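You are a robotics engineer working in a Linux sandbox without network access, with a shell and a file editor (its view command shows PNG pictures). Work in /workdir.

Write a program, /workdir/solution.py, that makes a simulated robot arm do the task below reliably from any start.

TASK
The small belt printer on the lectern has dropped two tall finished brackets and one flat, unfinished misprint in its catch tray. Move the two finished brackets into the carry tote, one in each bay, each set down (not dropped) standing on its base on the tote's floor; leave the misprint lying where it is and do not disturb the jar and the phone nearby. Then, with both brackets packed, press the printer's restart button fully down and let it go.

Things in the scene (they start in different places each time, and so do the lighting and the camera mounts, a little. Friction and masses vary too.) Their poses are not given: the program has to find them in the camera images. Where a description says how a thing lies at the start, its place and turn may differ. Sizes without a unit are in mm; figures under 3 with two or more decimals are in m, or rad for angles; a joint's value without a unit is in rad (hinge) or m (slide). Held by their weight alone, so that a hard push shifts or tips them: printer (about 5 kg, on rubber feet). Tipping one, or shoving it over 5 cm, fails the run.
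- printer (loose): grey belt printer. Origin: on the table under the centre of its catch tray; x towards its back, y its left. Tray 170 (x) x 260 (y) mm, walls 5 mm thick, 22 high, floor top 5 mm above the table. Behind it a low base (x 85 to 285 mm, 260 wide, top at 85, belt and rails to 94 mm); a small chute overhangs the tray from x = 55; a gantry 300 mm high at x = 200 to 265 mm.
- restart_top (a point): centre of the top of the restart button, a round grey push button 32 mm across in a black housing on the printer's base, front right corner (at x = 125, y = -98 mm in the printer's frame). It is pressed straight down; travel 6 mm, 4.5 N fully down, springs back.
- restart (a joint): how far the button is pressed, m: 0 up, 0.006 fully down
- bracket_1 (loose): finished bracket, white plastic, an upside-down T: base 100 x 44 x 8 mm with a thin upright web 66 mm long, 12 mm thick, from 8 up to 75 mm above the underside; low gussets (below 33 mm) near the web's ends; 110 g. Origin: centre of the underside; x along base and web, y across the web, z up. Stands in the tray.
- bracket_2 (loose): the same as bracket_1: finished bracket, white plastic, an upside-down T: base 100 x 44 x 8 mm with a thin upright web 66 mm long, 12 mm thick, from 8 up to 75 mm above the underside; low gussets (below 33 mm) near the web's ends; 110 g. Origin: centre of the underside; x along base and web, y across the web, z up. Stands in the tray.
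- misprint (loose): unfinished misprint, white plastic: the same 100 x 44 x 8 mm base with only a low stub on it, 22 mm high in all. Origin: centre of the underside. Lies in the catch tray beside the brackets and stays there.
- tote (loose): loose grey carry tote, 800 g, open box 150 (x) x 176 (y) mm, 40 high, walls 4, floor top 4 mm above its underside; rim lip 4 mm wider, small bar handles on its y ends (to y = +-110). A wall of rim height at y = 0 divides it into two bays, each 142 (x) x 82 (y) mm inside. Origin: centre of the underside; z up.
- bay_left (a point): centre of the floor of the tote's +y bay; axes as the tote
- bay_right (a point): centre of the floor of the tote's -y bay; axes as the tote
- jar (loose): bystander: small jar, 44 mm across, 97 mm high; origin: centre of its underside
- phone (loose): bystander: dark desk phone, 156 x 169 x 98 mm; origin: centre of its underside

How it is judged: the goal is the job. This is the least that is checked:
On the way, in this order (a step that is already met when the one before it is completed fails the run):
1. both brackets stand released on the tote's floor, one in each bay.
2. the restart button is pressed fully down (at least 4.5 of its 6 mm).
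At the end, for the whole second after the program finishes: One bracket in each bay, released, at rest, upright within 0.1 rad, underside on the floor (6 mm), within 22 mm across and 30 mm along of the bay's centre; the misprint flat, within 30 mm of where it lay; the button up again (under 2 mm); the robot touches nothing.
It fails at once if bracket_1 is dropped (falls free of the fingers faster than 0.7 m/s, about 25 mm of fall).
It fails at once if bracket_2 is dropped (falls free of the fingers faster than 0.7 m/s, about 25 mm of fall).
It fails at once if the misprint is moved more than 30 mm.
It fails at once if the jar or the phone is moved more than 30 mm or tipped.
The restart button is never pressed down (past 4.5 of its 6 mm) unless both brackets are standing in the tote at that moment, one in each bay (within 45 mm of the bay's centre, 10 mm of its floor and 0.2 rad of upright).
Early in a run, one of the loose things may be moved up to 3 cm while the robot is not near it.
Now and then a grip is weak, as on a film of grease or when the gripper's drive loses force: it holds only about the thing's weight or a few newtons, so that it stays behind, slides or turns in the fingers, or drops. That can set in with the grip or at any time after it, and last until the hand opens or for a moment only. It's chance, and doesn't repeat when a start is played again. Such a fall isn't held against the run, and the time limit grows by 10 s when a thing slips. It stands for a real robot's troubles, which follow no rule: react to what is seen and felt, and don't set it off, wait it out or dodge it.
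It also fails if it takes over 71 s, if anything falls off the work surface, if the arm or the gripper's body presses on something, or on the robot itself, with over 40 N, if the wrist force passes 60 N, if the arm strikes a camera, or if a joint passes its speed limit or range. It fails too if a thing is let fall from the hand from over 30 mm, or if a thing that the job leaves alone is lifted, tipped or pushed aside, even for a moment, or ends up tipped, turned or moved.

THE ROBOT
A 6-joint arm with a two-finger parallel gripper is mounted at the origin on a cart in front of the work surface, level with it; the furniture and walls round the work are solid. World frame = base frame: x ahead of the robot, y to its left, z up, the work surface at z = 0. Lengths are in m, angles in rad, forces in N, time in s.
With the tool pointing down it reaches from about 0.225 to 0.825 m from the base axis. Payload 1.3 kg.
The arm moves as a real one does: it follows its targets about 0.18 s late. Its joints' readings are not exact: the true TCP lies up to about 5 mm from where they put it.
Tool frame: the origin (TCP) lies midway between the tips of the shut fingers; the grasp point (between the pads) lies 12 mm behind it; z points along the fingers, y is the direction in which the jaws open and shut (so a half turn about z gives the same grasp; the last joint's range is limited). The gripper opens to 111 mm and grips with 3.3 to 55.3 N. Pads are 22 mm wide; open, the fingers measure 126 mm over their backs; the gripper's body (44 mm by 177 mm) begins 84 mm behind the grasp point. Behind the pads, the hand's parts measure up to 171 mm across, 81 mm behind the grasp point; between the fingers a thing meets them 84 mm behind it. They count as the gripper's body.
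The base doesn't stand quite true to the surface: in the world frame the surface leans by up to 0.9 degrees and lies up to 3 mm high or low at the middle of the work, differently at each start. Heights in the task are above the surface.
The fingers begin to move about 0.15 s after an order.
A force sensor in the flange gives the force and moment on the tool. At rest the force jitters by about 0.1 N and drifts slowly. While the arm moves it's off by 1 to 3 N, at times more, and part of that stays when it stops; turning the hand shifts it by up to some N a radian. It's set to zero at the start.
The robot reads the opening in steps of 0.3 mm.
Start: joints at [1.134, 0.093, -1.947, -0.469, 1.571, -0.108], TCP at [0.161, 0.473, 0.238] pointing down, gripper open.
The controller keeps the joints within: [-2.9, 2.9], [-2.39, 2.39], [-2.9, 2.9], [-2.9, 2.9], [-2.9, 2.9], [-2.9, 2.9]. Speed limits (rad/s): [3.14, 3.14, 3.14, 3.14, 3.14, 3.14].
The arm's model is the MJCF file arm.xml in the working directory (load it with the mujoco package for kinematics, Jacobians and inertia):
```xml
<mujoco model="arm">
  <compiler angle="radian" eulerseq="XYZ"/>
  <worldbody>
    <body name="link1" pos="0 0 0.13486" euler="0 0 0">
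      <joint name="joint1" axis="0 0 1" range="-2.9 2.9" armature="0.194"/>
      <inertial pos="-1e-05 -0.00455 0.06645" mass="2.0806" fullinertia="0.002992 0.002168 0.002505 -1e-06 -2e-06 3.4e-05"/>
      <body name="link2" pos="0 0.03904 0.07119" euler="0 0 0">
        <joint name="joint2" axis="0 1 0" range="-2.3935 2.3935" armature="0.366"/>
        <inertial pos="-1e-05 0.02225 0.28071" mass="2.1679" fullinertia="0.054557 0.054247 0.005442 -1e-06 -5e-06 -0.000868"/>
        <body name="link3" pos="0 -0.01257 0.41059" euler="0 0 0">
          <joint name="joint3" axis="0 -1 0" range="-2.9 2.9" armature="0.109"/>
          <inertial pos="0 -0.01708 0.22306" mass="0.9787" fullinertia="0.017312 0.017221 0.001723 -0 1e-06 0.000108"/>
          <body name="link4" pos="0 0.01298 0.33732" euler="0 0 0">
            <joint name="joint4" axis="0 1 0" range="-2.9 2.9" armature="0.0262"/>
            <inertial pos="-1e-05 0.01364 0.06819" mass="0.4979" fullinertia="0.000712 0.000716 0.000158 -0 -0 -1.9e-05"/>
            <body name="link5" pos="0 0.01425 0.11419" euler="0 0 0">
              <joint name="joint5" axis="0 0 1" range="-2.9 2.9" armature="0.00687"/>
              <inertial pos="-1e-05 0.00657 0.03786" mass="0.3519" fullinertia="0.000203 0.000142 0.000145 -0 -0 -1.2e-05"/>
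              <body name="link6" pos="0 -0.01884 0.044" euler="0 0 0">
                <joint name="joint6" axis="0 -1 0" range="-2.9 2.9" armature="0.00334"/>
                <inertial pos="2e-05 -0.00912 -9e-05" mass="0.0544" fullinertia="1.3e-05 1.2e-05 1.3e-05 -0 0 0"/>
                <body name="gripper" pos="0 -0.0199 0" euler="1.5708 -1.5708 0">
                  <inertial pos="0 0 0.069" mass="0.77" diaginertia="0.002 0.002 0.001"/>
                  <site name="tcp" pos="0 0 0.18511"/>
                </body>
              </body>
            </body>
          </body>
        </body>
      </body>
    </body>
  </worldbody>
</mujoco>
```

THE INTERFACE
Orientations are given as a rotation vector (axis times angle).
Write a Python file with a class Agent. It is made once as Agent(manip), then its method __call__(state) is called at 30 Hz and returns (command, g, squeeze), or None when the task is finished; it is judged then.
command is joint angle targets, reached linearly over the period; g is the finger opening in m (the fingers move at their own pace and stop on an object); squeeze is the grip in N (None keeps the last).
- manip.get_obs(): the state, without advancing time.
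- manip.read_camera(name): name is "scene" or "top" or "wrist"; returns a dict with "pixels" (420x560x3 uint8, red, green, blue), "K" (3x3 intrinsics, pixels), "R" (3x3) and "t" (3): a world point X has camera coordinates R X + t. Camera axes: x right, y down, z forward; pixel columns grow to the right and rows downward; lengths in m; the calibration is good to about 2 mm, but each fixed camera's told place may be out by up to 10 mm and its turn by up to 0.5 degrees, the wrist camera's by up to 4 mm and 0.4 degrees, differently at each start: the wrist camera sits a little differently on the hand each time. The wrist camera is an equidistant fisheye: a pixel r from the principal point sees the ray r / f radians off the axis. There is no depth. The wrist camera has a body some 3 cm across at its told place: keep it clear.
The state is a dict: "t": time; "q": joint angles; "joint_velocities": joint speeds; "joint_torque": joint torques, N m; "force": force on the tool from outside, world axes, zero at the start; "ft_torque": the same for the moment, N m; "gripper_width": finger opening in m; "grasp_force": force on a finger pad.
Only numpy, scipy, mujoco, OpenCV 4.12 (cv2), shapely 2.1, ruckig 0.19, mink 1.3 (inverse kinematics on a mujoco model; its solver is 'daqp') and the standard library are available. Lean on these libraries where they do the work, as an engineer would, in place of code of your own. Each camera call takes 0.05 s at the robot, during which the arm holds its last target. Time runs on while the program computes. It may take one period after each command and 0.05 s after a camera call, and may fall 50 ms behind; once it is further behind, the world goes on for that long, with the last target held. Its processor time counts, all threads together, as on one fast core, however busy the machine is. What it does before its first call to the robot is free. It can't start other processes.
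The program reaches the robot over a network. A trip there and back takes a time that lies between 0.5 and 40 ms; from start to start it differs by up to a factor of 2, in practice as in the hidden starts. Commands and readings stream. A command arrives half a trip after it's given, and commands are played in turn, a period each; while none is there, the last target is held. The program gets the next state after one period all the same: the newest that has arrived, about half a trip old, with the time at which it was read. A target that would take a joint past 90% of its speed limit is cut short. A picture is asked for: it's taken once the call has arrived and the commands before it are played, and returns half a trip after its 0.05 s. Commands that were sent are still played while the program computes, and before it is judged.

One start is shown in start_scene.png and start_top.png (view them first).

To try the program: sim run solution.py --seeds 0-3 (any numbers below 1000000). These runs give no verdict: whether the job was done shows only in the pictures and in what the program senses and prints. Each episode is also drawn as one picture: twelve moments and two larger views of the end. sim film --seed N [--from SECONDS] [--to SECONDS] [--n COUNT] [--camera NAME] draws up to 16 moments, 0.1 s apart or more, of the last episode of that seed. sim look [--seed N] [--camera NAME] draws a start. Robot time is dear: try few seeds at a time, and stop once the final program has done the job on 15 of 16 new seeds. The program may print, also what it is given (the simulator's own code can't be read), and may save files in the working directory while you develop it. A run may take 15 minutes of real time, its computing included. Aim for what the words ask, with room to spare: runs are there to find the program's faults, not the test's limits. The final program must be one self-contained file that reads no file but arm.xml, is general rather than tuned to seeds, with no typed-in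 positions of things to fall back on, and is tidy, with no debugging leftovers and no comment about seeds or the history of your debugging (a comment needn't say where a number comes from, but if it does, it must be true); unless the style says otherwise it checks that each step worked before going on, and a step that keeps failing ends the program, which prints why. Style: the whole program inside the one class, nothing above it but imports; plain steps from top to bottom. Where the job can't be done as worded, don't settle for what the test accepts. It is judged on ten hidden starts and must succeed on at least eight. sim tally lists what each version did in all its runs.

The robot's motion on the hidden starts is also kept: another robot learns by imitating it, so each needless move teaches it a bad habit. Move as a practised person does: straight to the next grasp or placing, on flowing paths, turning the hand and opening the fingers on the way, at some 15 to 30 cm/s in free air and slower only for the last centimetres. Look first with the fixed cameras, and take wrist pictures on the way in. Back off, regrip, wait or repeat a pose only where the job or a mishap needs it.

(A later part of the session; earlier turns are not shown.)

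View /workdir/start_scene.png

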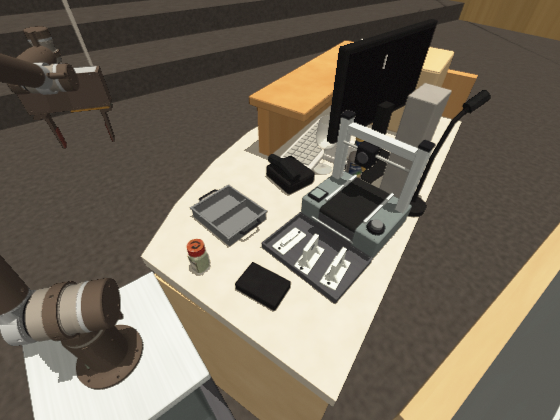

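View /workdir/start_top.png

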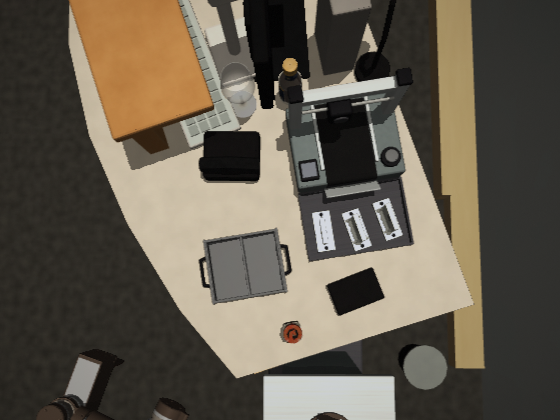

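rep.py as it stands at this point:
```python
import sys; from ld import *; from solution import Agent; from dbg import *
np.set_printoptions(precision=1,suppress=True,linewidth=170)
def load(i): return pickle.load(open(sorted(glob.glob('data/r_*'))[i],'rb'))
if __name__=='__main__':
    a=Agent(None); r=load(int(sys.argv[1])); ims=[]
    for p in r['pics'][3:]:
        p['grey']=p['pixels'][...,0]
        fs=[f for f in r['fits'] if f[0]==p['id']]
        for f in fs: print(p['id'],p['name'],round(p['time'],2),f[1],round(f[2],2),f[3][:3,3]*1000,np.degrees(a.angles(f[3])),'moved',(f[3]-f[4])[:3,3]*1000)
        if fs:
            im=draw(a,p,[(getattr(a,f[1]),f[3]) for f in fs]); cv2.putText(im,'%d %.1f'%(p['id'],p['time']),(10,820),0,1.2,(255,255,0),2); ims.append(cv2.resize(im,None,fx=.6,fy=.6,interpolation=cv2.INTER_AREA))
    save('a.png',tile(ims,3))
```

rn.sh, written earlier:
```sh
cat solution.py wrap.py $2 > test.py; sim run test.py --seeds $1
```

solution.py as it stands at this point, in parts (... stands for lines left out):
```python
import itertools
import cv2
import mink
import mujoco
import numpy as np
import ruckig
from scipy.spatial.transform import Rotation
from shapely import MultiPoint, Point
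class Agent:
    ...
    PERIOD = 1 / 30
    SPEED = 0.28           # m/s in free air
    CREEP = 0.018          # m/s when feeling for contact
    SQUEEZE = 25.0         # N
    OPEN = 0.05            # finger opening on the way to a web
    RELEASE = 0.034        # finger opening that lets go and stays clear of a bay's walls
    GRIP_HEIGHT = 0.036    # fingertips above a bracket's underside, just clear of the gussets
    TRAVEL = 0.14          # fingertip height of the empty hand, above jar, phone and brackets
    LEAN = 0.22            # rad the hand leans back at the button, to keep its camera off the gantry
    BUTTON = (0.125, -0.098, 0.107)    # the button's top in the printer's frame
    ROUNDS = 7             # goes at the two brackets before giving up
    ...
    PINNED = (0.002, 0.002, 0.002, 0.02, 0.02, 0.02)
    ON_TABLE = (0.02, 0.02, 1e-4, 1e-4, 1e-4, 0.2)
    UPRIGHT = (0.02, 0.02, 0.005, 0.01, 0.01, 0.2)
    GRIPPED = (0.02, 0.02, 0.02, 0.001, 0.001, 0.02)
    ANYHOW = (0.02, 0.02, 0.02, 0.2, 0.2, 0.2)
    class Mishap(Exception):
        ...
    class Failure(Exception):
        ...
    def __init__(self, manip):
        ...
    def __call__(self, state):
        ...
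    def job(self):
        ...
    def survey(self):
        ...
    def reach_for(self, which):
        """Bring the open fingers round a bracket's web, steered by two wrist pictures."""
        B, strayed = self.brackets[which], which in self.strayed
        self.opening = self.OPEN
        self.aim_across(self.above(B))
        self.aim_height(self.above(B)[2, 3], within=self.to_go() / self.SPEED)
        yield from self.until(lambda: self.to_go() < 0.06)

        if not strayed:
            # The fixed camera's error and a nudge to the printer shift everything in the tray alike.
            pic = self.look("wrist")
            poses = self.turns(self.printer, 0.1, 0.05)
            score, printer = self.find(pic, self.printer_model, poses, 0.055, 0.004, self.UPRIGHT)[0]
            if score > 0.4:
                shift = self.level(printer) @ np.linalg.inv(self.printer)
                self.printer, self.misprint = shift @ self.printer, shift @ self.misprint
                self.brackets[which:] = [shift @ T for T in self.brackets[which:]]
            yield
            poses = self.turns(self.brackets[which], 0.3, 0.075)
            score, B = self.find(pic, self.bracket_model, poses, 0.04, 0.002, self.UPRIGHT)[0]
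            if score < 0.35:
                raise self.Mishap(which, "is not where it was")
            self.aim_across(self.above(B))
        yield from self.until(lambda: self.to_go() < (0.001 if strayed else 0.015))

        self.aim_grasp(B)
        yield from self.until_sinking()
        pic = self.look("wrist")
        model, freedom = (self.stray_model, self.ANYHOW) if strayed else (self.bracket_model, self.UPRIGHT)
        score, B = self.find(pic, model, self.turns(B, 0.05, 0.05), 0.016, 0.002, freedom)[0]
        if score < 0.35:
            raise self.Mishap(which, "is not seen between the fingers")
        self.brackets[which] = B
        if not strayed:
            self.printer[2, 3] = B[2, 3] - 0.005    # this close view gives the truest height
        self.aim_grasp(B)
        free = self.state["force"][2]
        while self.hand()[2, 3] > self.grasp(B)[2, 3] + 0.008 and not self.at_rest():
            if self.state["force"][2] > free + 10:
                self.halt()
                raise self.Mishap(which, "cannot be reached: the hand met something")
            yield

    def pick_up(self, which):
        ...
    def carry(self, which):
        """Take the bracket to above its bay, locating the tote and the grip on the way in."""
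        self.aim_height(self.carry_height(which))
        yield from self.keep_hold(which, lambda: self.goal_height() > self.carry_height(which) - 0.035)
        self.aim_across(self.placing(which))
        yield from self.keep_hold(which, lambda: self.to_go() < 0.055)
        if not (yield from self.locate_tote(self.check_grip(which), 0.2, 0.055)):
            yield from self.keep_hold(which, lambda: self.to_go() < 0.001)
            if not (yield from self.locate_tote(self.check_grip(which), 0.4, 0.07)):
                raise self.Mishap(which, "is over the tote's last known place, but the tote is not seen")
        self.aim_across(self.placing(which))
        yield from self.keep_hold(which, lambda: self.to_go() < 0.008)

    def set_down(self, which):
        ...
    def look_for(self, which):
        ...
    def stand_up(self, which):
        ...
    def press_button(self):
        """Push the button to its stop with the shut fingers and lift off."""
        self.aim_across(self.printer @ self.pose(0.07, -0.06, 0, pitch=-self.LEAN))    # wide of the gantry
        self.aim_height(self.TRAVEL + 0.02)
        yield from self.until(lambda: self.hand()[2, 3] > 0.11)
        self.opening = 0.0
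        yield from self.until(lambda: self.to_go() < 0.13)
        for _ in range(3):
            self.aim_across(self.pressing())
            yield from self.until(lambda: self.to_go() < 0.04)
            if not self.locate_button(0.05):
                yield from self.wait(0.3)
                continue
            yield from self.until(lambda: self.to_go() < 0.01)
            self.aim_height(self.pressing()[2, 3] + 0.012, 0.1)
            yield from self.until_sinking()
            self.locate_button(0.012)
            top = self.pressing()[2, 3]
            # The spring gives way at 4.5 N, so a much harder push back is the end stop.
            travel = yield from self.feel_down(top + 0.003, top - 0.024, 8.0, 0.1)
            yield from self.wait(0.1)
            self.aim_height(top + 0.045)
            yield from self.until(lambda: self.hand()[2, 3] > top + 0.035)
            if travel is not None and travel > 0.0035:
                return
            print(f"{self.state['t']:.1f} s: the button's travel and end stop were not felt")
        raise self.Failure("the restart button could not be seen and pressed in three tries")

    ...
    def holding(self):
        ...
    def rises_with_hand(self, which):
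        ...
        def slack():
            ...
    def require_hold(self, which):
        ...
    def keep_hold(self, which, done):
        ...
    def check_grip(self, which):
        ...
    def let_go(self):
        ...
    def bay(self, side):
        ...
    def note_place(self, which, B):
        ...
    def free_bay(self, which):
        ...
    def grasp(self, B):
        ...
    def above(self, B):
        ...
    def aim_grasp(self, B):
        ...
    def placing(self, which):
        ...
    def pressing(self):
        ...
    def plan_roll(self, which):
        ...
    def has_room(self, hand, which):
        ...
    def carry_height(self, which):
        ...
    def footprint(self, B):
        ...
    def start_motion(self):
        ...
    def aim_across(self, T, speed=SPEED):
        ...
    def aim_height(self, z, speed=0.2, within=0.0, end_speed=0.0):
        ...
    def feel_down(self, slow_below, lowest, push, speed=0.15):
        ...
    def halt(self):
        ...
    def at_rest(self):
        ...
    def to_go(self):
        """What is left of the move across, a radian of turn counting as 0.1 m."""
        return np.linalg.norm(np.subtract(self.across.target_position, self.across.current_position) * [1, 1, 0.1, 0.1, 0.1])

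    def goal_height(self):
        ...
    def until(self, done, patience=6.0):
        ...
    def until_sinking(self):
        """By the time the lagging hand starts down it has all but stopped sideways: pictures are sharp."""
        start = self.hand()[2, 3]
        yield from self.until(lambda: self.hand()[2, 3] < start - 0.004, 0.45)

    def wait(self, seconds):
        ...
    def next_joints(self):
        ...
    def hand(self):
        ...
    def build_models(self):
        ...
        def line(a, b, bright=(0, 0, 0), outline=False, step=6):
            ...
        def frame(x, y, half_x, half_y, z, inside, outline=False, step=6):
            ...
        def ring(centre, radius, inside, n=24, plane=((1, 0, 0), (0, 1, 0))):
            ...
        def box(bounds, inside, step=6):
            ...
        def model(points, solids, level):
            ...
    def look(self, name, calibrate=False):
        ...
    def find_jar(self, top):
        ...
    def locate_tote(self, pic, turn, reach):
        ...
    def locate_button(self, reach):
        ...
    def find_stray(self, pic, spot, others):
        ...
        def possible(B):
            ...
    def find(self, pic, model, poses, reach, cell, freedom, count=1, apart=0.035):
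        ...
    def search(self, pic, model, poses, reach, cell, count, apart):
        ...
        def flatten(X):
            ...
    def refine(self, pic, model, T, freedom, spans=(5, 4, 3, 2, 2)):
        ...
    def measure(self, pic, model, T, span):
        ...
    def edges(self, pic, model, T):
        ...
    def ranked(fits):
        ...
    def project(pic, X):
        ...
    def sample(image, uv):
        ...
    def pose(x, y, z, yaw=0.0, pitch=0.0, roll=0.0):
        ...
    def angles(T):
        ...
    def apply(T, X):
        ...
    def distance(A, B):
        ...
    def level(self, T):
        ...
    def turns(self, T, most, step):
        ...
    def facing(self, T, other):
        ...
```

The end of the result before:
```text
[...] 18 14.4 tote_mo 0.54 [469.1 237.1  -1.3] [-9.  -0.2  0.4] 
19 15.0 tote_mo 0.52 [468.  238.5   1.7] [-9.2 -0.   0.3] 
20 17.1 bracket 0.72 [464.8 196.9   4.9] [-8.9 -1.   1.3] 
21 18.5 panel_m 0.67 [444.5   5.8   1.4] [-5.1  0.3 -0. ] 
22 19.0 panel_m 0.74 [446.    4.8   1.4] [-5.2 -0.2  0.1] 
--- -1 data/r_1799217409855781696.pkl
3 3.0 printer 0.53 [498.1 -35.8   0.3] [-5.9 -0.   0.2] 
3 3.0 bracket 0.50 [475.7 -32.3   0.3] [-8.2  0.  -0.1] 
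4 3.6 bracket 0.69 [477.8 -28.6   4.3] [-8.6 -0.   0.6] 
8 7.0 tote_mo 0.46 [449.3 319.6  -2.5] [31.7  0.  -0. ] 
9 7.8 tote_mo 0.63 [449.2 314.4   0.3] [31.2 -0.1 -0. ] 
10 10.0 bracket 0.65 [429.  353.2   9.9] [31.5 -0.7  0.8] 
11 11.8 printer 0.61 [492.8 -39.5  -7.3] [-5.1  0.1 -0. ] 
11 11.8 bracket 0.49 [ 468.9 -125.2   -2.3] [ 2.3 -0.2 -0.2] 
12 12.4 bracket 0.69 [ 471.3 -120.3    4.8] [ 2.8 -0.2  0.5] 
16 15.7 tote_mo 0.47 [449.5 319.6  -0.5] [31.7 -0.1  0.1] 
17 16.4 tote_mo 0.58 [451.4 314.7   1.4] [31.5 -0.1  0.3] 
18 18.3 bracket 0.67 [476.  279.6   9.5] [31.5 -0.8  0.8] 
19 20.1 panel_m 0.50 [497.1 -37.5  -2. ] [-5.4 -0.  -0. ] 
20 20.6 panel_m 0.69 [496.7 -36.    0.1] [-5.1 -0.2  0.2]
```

```bash
cd /workdir; python - <<'E'
s=open('solution.py').read()
a='''        return np.linalg.norm(np.subtract(self.across.target_position, self.across.current_position) * [1, 1, 0.1, 0.1, 0.1])
'''
assert a in s
s=s.replace(a,'''        way = np.subtract(self.across.target_position, self.across.current_position)
        return np.linalg.norm(way * [1, 1, 0.1, 0.1, 0.1])
''')
open('solution.py','w').write(s)
from rep import *
L=load(-3)['log']; im=np.full((900,1800,3),255,np.uint8)
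v=np.linalg.norm(L[2:,4:7]-L[:-2,4:7],axis=1)/(L[2:,0]-L[:-2,0])
pl=lambda x,y,c:cv2.polylines(im,[np.c_[x,y].astype(np.int32)],False,c,2)
pl(L[1:-1,0]*80,400-v*1000,(0,0,255)); pl(L[:,0]*80,400-L[:,10]*1000,(0,160,0))
for y in (100,200,300,400): cv2.line(im,(0,y),(1800,y),(200,200,200))
pl(1100-L[:,5]*2000,890-L[:,6]*2000,(200,0,0)); save('a.png',im)
E
cat > mv.py <<'E'
Wrapped=Agent
class Agent(Wrapped):
    def survey(s):
        Wrapped.survey(s); g=np.random.default_rng()
        def d(): a=g.uniform(0,6.28); return s.pose(.03*np.cos(a),.03*np.sin(a),0)
        t=d(); s.tote=t@s.tote@s.pose(0,0,0,g.uniform(-.12,.12)); p=d(); print('tote',t[:2,3].round(3),'printer',p[:2,3].round(3))
        if g.random()<.5: s.printer=p@s.printer; s.brackets=[p@B for B in s.brackets]; s.misprint=p@s.misprint; print('all')
        else: s.brackets=[p@B for B in s.brackets]; print('brackets only')
E
sh rn.sh 26-29 mv.py | grep -v drawn
```

View /workdir/a.png

```text
seed 26: ran (22.59 s, 0.47 s of it while the program computed)
  peaks (forces smoothed over 0.04 s; joint_speed as a share of its limit): {'wrist_N': 15.29, 'joint_speed': 0.25}
  printed:
    tote [ 0.018 -0.024] printer [-0.004  0.03 ]
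    brackets only
    Both brackets are packed and the restart button was pressed.
    r_1799217490042955730.pkl in tote: [[2.1, 43.4, 9.0], [2.7, -43.6, 9.2]]
seed 27: ran (22.81 s, 0.33 s of it while the program computed)
  peaks (forces smoothed over 0.04 s; joint_speed as a share of its limit): {'wrist_N': 17.7, 'joint_speed': 0.22}
  printed:
    tote [0.022 0.02 ] printer [0.015 0.026]
    brackets only
    Both brackets are packed and the restart button was pressed.
    r_1799217474833009616.pkl in tote: [[1.5, 46.1, 4.4], [2.4, -41.8, 3.9]]
seed 28: ran (23.22 s, 0.69 s of it while the program computed)
  peaks (forces smoothed over 0.04 s; joint_speed as a share of its limit): {'wrist_N': 14.8, 'joint_speed': 0.21}
  printed:
    tote [-0.008  0.029] printer [0.008 0.029]
    all
    Both brackets are packed and the restart button was pressed.
    r_1799217474794212162.pkl in tote: [[3.2, 44.8, 3.7], [2.6, -42.1, 3.7]]
seed 29: ran (25.52 s, 0.38 s of it while the program computed)
  peaks (forces smoothed over 0.04 s; joint_speed as a share of its limit): {'wrist_N': 14.71, 'joint_speed': 0.23}
  printed:
    tote [-0.022 -0.021] printer [-0.028 -0.012]
    all
    4.6 s: the grip on bracket 1 is weak; gripping again
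    14.1 s: the grip on bracket 2 is weak; gripping again
    Both brackets are packed and the restart button was pressed.
    r_1799217491132387536.pkl in tote: [[3.0, 45.7, 5.6], [2.8, -42.5, 7.5]]
4 run
```

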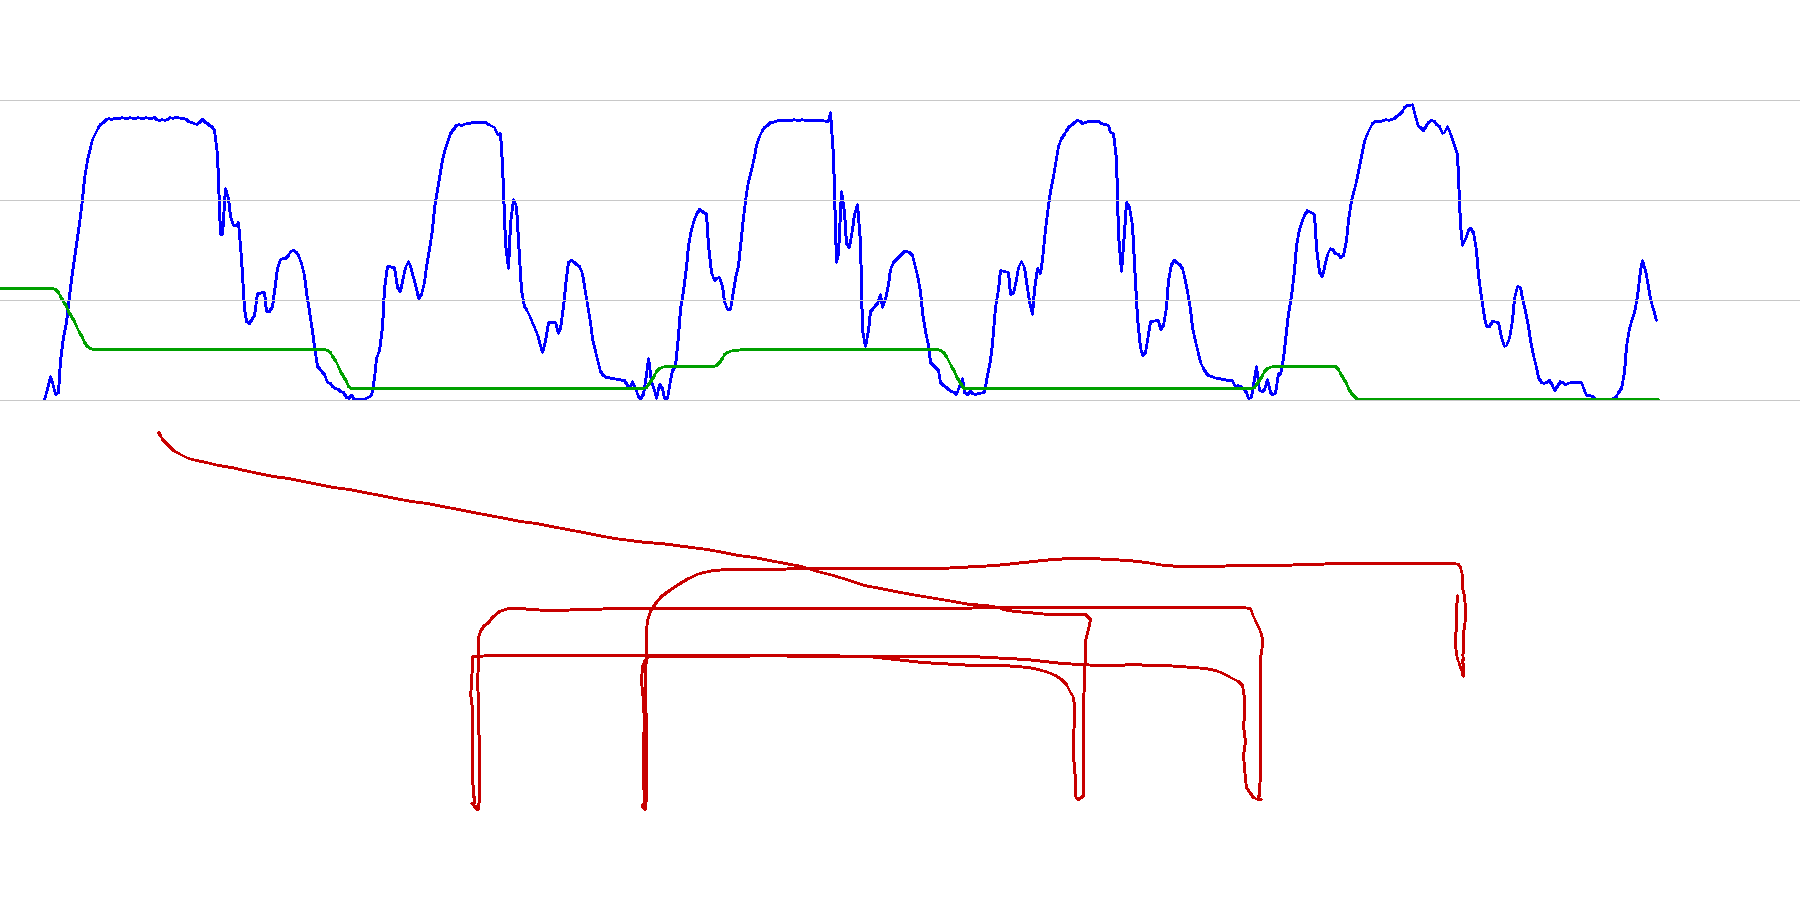

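```bash
cd /workdir; python - <<'E'
s=open('solution.py').read()
def rep(a,b):
    global s
    assert s.count(a)==1,(s.count(a),a); s=s.replace(a,b)
rep("(0.001 if strayed else 0.015)","(0.001 if strayed else 0.028)")
rep("lambda: self.to_go() < 0.008)","lambda: self.to_go() < 0.018)")
rep("lambda: self.to_go() < 0.01)","lambda: self.to_go() < 0.02)")
rep("start - 0.004, 0.45)","start - 0.01, 0.55)")
rep("By the time the lagging hand starts down it has all but stopped sideways: pictures are sharp.","A centimetre into its descent the hand has all but stopped sideways, so pictures are sharp.")
open('solution.py','w').write(s)
E
sim run solution.py --seeds 100-107
```

```text
seed 100: ran (20.92 s, 0.39 s of it while the program computed)
  peaks (forces smoothed over 0.04 s; joint_speed as a share of its limit): {'wrist_N': 15.41, 'joint_speed': 0.22}
  printed:
    Both brackets are packed and the restart button was pressed.
seed 101: ran (20.47 s, 0.39 s of it while the program computed)
  peaks (forces smoothed over 0.04 s; joint_speed as a share of its limit): {'wrist_N': 14.89, 'joint_speed': 0.32}
  printed:
    Both brackets are packed and the restart button was pressed.
seed 102: ran (22.57 s, 0.4 s of it while the program computed)
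  peaks (forces smoothed over 0.04 s; joint_speed as a share of its limit): {'wrist_N': 15.49, 'joint_speed': 0.23}
  printed:
    Both brackets are packed and the restart button was pressed.
seed 103: ran (24.82 s, 0.56 s of it while the program computed)
  peaks (forces smoothed over 0.04 s; joint_speed as a share of its limit): {'wrist_N': 16.1, 'joint_speed': 0.29}
  printed:
    Both brackets are packed and the restart button was pressed.
seed 104: ran (20.37 s, 0.56 s of it while the program computed)
  peaks (forces smoothed over 0.04 s; joint_speed as a share of its limit): {'wrist_N': 15.11, 'joint_speed': 0.23}
  printed:
    Both brackets are packed and the restart button was pressed.
seed 105: ran (23.42 s, 0.47 s of it while the program computed)
  peaks (forces smoothed over 0.04 s; joint_speed as a share of its limit): {'wrist_N': 14.9, 'joint_speed': 0.26}
  printed:
    12.4 s: the grip on bracket 2 is weak; gripping again
    Both brackets are packed and the restart button was pressed.
seed 106: ran (22.4 s, 0.64 s of it while the program computed)
  peaks (forces smoothed over 0.04 s; joint_speed as a share of its limit): {'wrist_N': 15.44, 'joint_speed': 0.23}
  printed:
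    Both brackets are packed and the restart button was pressed.
seed 107: ran (23.19 s, 0.53 s of it while the program computed)
  peaks (forces smoothed over 0.04 s; joint_speed as a share of its limit): {'wrist_N': 14.49, 'joint_speed': 0.31}
  printed:
    12.4 s: the grip on bracket 2 is weak; gripping again
    Both brackets are packed and the restart button was pressed.
seed 100 drawn, picture: /workdir/pics/film_73_100.png
seed 101 drawn, picture: /workdir/pics/film_73_101.png
seed 102 drawn, picture: /workdir/pics/film_73_102.png
seed 103 drawn, picture: /workdir/pics/film_73_103.png
seed 104 drawn, picture: /workdir/pics/film_73_104.png
seed 105 drawn, picture: /workdir/pics/film_73_105.png
seed 106 drawn, picture: /workdir/pics/film_73_106.png
seed 107 drawn, picture: /workdir/pics/film_73_107.png
8 run
```

```bash
cd /workdir; sim run solution.py --seeds 108-115 | grep -v drawn; cat > ends.py <<'E'
import cv2,glob,numpy as np,sys
ims=[]
for s in range(int(sys.argv[1]),int(sys.argv[2])):
    im=cv2.imread(sorted(glob.glob(f'pics/film_*_{s}.png'))[-1]); 
    a=cv2.resize(im[100:205,70:230],(360,236)); b=cv2.resize(im[675+90:675+370,600+130:600+490],(360,280))
    cv2.putText(a,str(s),(5,25),0,.8,(0,255,255),2); w=cv2.resize(im[675+150:675+330,200:450],(360,259))[60:210]
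    ims.append(np.vstack([a,b,w]))
cv2.imwrite(sys.argv[3],np.vstack([np.hstack(ims[i:i+4]) for i in (0,4)]))
E
python ends.py 100 108 a.png; python ends.py 108 116 b.png
```

View /workdir/a.png

View /workdir/b.png

```text
seed 108: ran (23.61 s, 0.47 s of it while the program computed)
  peaks (forces smoothed over 0.04 s; joint_speed as a share of its limit): {'wrist_N': 16.72, 'joint_speed': 0.23}
  printed:
    Both brackets are packed and the restart button was pressed.
seed 109: ran (22.35 s, 0.43 s of it while the program computed)
  peaks (forces smoothed over 0.04 s; joint_speed as a share of its limit): {'wrist_N': 15.53, 'joint_speed': 0.24}
  printed:
    Both brackets are packed and the restart button was pressed.
seed 110: ran (23.18 s, 0.47 s of it while the program computed)
  peaks (forces smoothed over 0.04 s; joint_speed as a share of its limit): {'wrist_N': 16.85, 'joint_speed': 0.25}
  printed:
    4.8 s: the grip on bracket 1 is weak; gripping again
    Both brackets are packed and the restart button was pressed.
seed 111: ran (22.57 s, 0.47 s of it while the program computed)
  peaks (forces smoothed over 0.04 s; joint_speed as a share of its limit): {'wrist_N': 15.74, 'joint_speed': 0.3}
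  printed:
    Both brackets are packed and the restart button was pressed.
seed 112: ran (20.79 s, 0.41 s of it while the program computed)
  peaks (forces smoothed over 0.04 s; joint_speed as a share of its limit): {'wrist_N': 17.65, 'joint_speed': 0.26}
  printed:
    Both brackets are packed and the restart button was pressed.
seed 113: ran (20.36 s, 0.42 s of it while the program computed)
  peaks (forces smoothed over 0.04 s; joint_speed as a share of its limit): {'wrist_N': 14.79, 'joint_speed': 0.43}
  printed:
    Both brackets are packed and the restart button was pressed.
seed 114: ran (22.74 s, 0.48 s of it while the program computed)
  peaks (forces smoothed over 0.04 s; joint_speed as a share of its limit): {'wrist_N': 17.77, 'joint_speed': 0.23}
  printed:
    Both brackets are packed and the restart button was pressed.
seed 115: ran (22.44 s, 0.38 s of it while the program computed)
  peaks (forces smoothed over 0.04 s; joint_speed as a share of its limit): {'wrist_N': 16.66, 'joint_speed': 0.27}
  printed:
    Both brackets are packed and the restart button was pressed.
8 run
```

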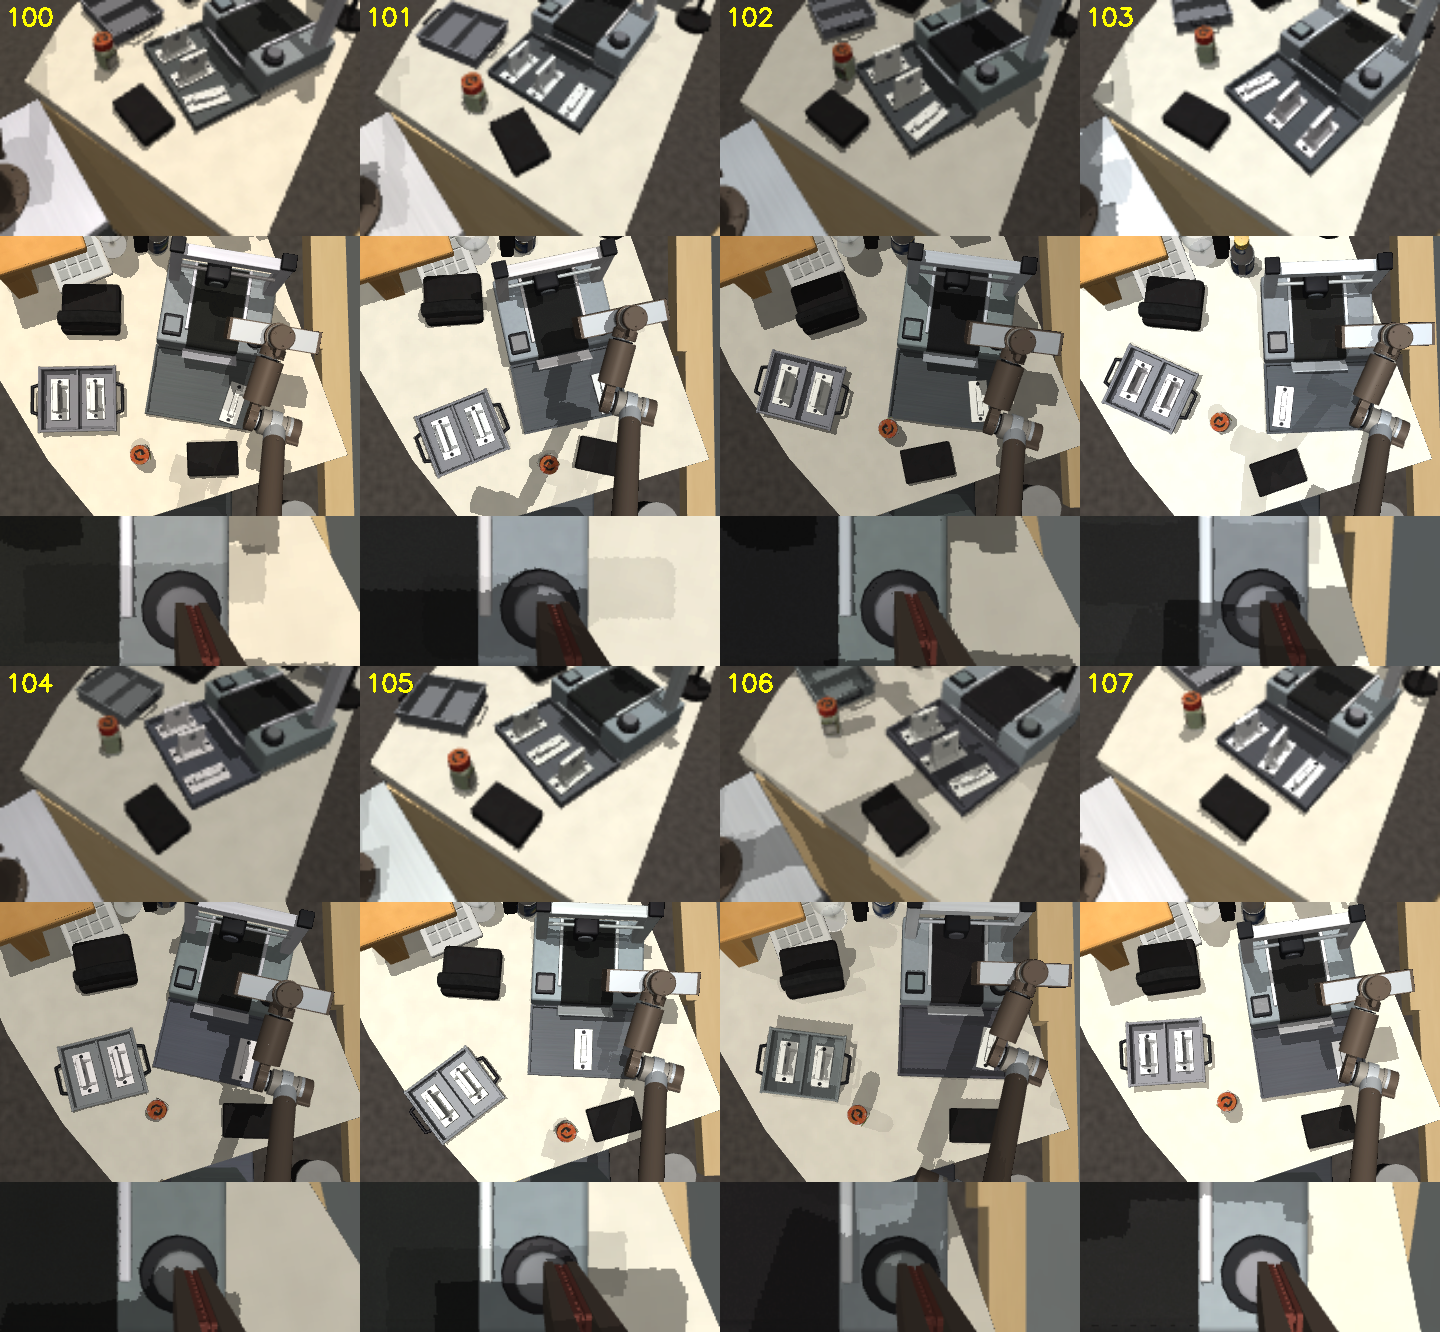

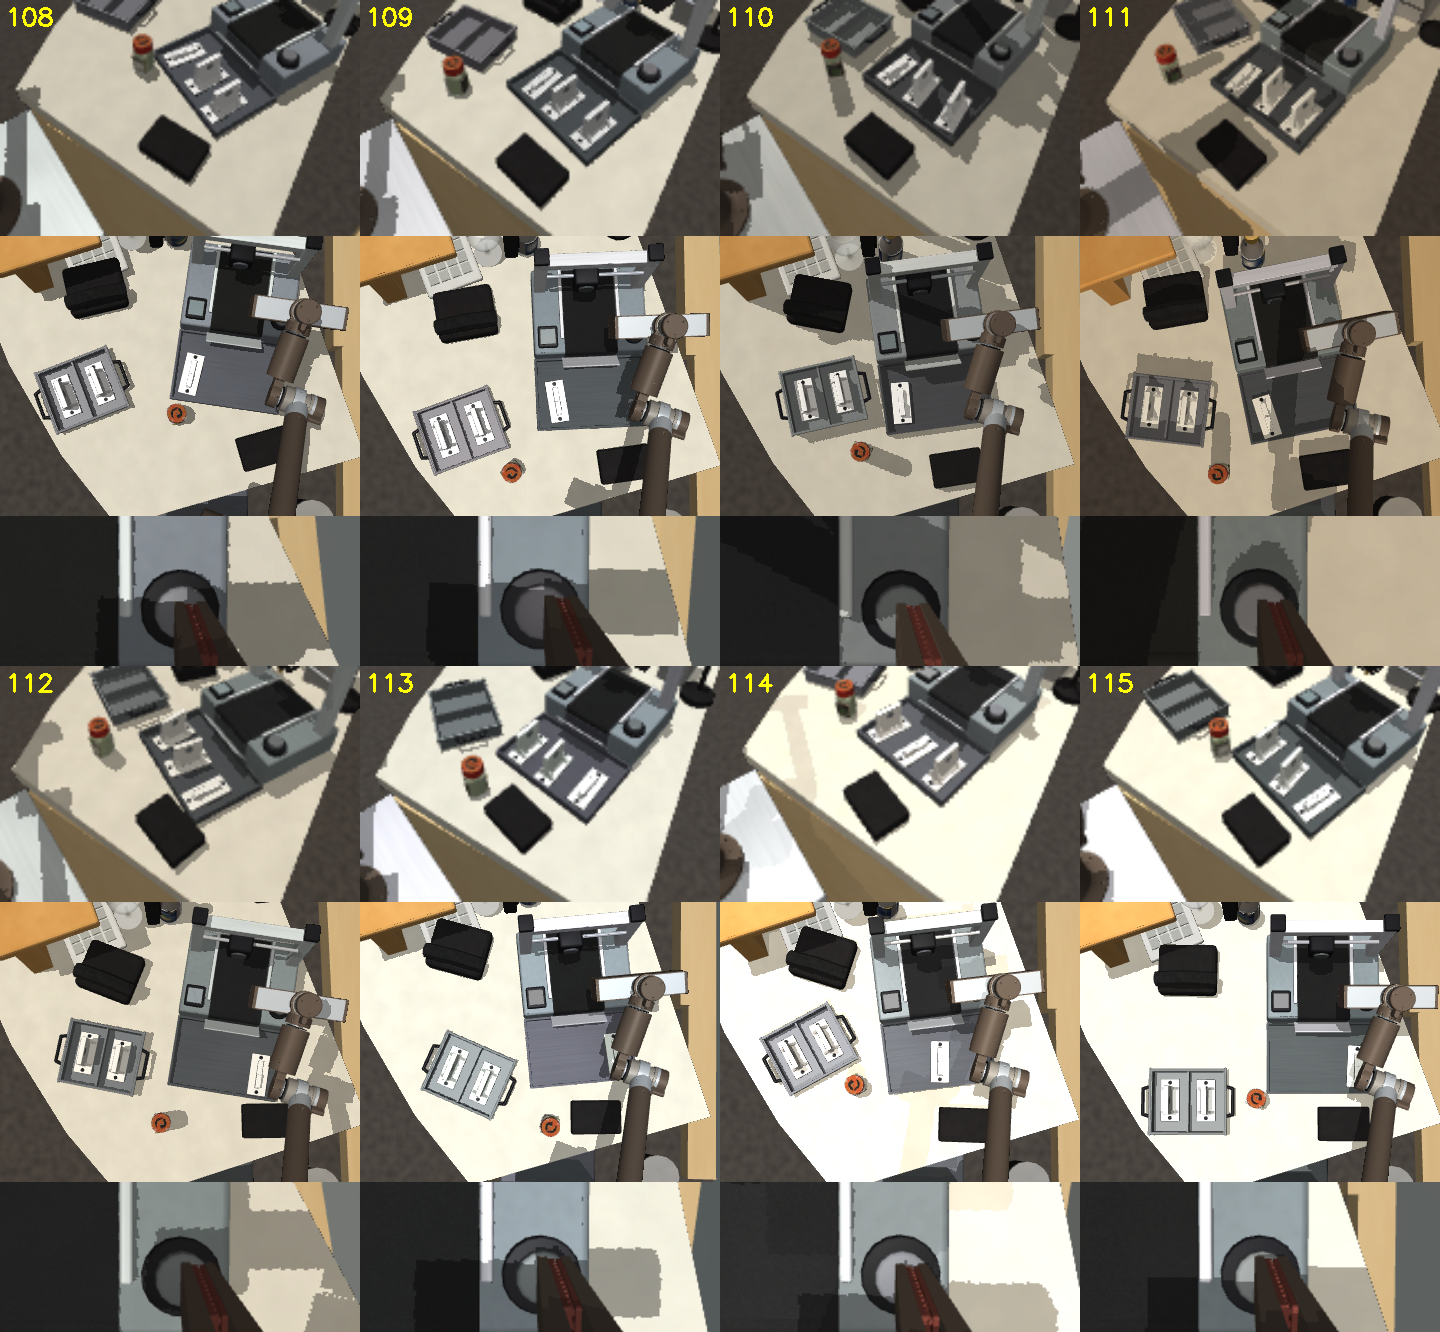

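```bash
cd /workdir; sim tally solution.py | tail -8; sim tally | tail -22; grep -n -i -E "seed|debug|pickle|open\(" solution.py; mkdir -p dev; mv cap.py ld.py vis.py mot.py survey.py k.py t[0-9]*.py v2.py sm.py rep.py dbg.py wrap.py inj*.py mv.py imptest.py test.py ends.py rn.sh o.txt a.png b.png data dev/; rm -rf __pycache__; ls
```

```text
version 10, test.py: 2 runs, on seeds 9,11; peak wrist force 19 N, highest fall 60 mm, largest shift of a thing to be left alone 0 mm
version 11, test.py: 2 runs, on seeds 10,13; peak wrist force 17 N, highest fall 24 mm, largest shift of a thing to be left alone 3 mm
version 12, test.py: 8 runs, on seeds 9,14-20; peak wrist force 17 N, highest fall 2 mm, largest shift of a thing to be left alone 0 mm
version 13, test.py: 4 runs, on seeds 15,19,21-22; peak wrist force 27 N, highest fall 1 mm, largest shift of a thing to be left alone 0 mm
version 14, test.py: 1 runs, on seeds 12; peak wrist force 15 N, highest fall 39 mm, largest shift of a thing to be left alone 0 mm
version 15, test.py: 4 runs, on seeds 15,23-25; peak wrist force 16 N, highest fall 0 mm, largest shift of a thing to be left alone 0 mm
version 16, test.py: 4 runs, on seeds 26-29; peak wrist force 18 N, highest fall 0 mm, largest shift of a thing to be left alone 0 mm
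version 17, solution.py as it stands: 16 runs, on seeds 100-115; peak wrist force 18 N, highest fall 0 mm, largest shift of a thing to be left alone 0 mm
versions 1-5: 24 runs
version 6, test.py: 6 runs, on seeds 1-6; peak wrist force 26 N, highest fall 0 mm, largest shift of a thing to be left alone 0 mm
version 7, test.py: 2 runs, on seeds 7-8; peak wrist force 16 N, highest fall 0 mm, largest shift of a thing to be left alone 0 mm
version 8, test.py: 4 runs, on seeds 9-12; peak wrist force 9 N, highest fall 54 mm, largest shift of a thing to be left alone 0 mm
version 9, test.py: 4 runs, on seeds 9-12; peak wrist force 15 N, highest fall 56 mm, largest shift of a thing to be left alone 20 mm
version 10, test.py: 2 runs, on seeds 9,11; peak wrist force 19 N, highest fall 60 mm, largest shift of a thing to be left alone 0 mm
version 11, test.py: 2 runs, on seeds 10,13; peak wrist force 17 N, highest fall 24 mm, largest shift of a thing to be left alone 3 mm
version 12, test.py: 8 runs, on seeds 9,14-20; peak wrist force 17 N, highest fall 2 mm, largest shift of a thing to be left alone 0 mm
version 13, test.py: 4 runs, on seeds 15,19,21-22; peak wrist force 27 N, highest fall 1 mm, largest shift of a thing to be left alone 0 mm
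version 14, test.py: 1 runs, on seeds 12; peak wrist force 15 N, highest fall 39 mm, largest shift of a thing to be left alone 0 mm
version 15, test.py: 4 runs, on seeds 15,23-25; peak wrist force 16 N, highest fall 0 mm, largest shift of a thing to be left alone 0 mm
version 16, test.py: 4 runs, on seeds 26-29; peak wrist force 18 N, highest fall 0 mm, largest shift of a thing to be left alone 0 mm
version 17, solution.py as it stands: 16 runs, on seeds 100-115; peak wrist force 18 N, highest fall 0 mm, largest shift of a thing to be left alone 0 mm
arm.xml
dev
pics
solution.py
start_scene.png
start_top.png
```

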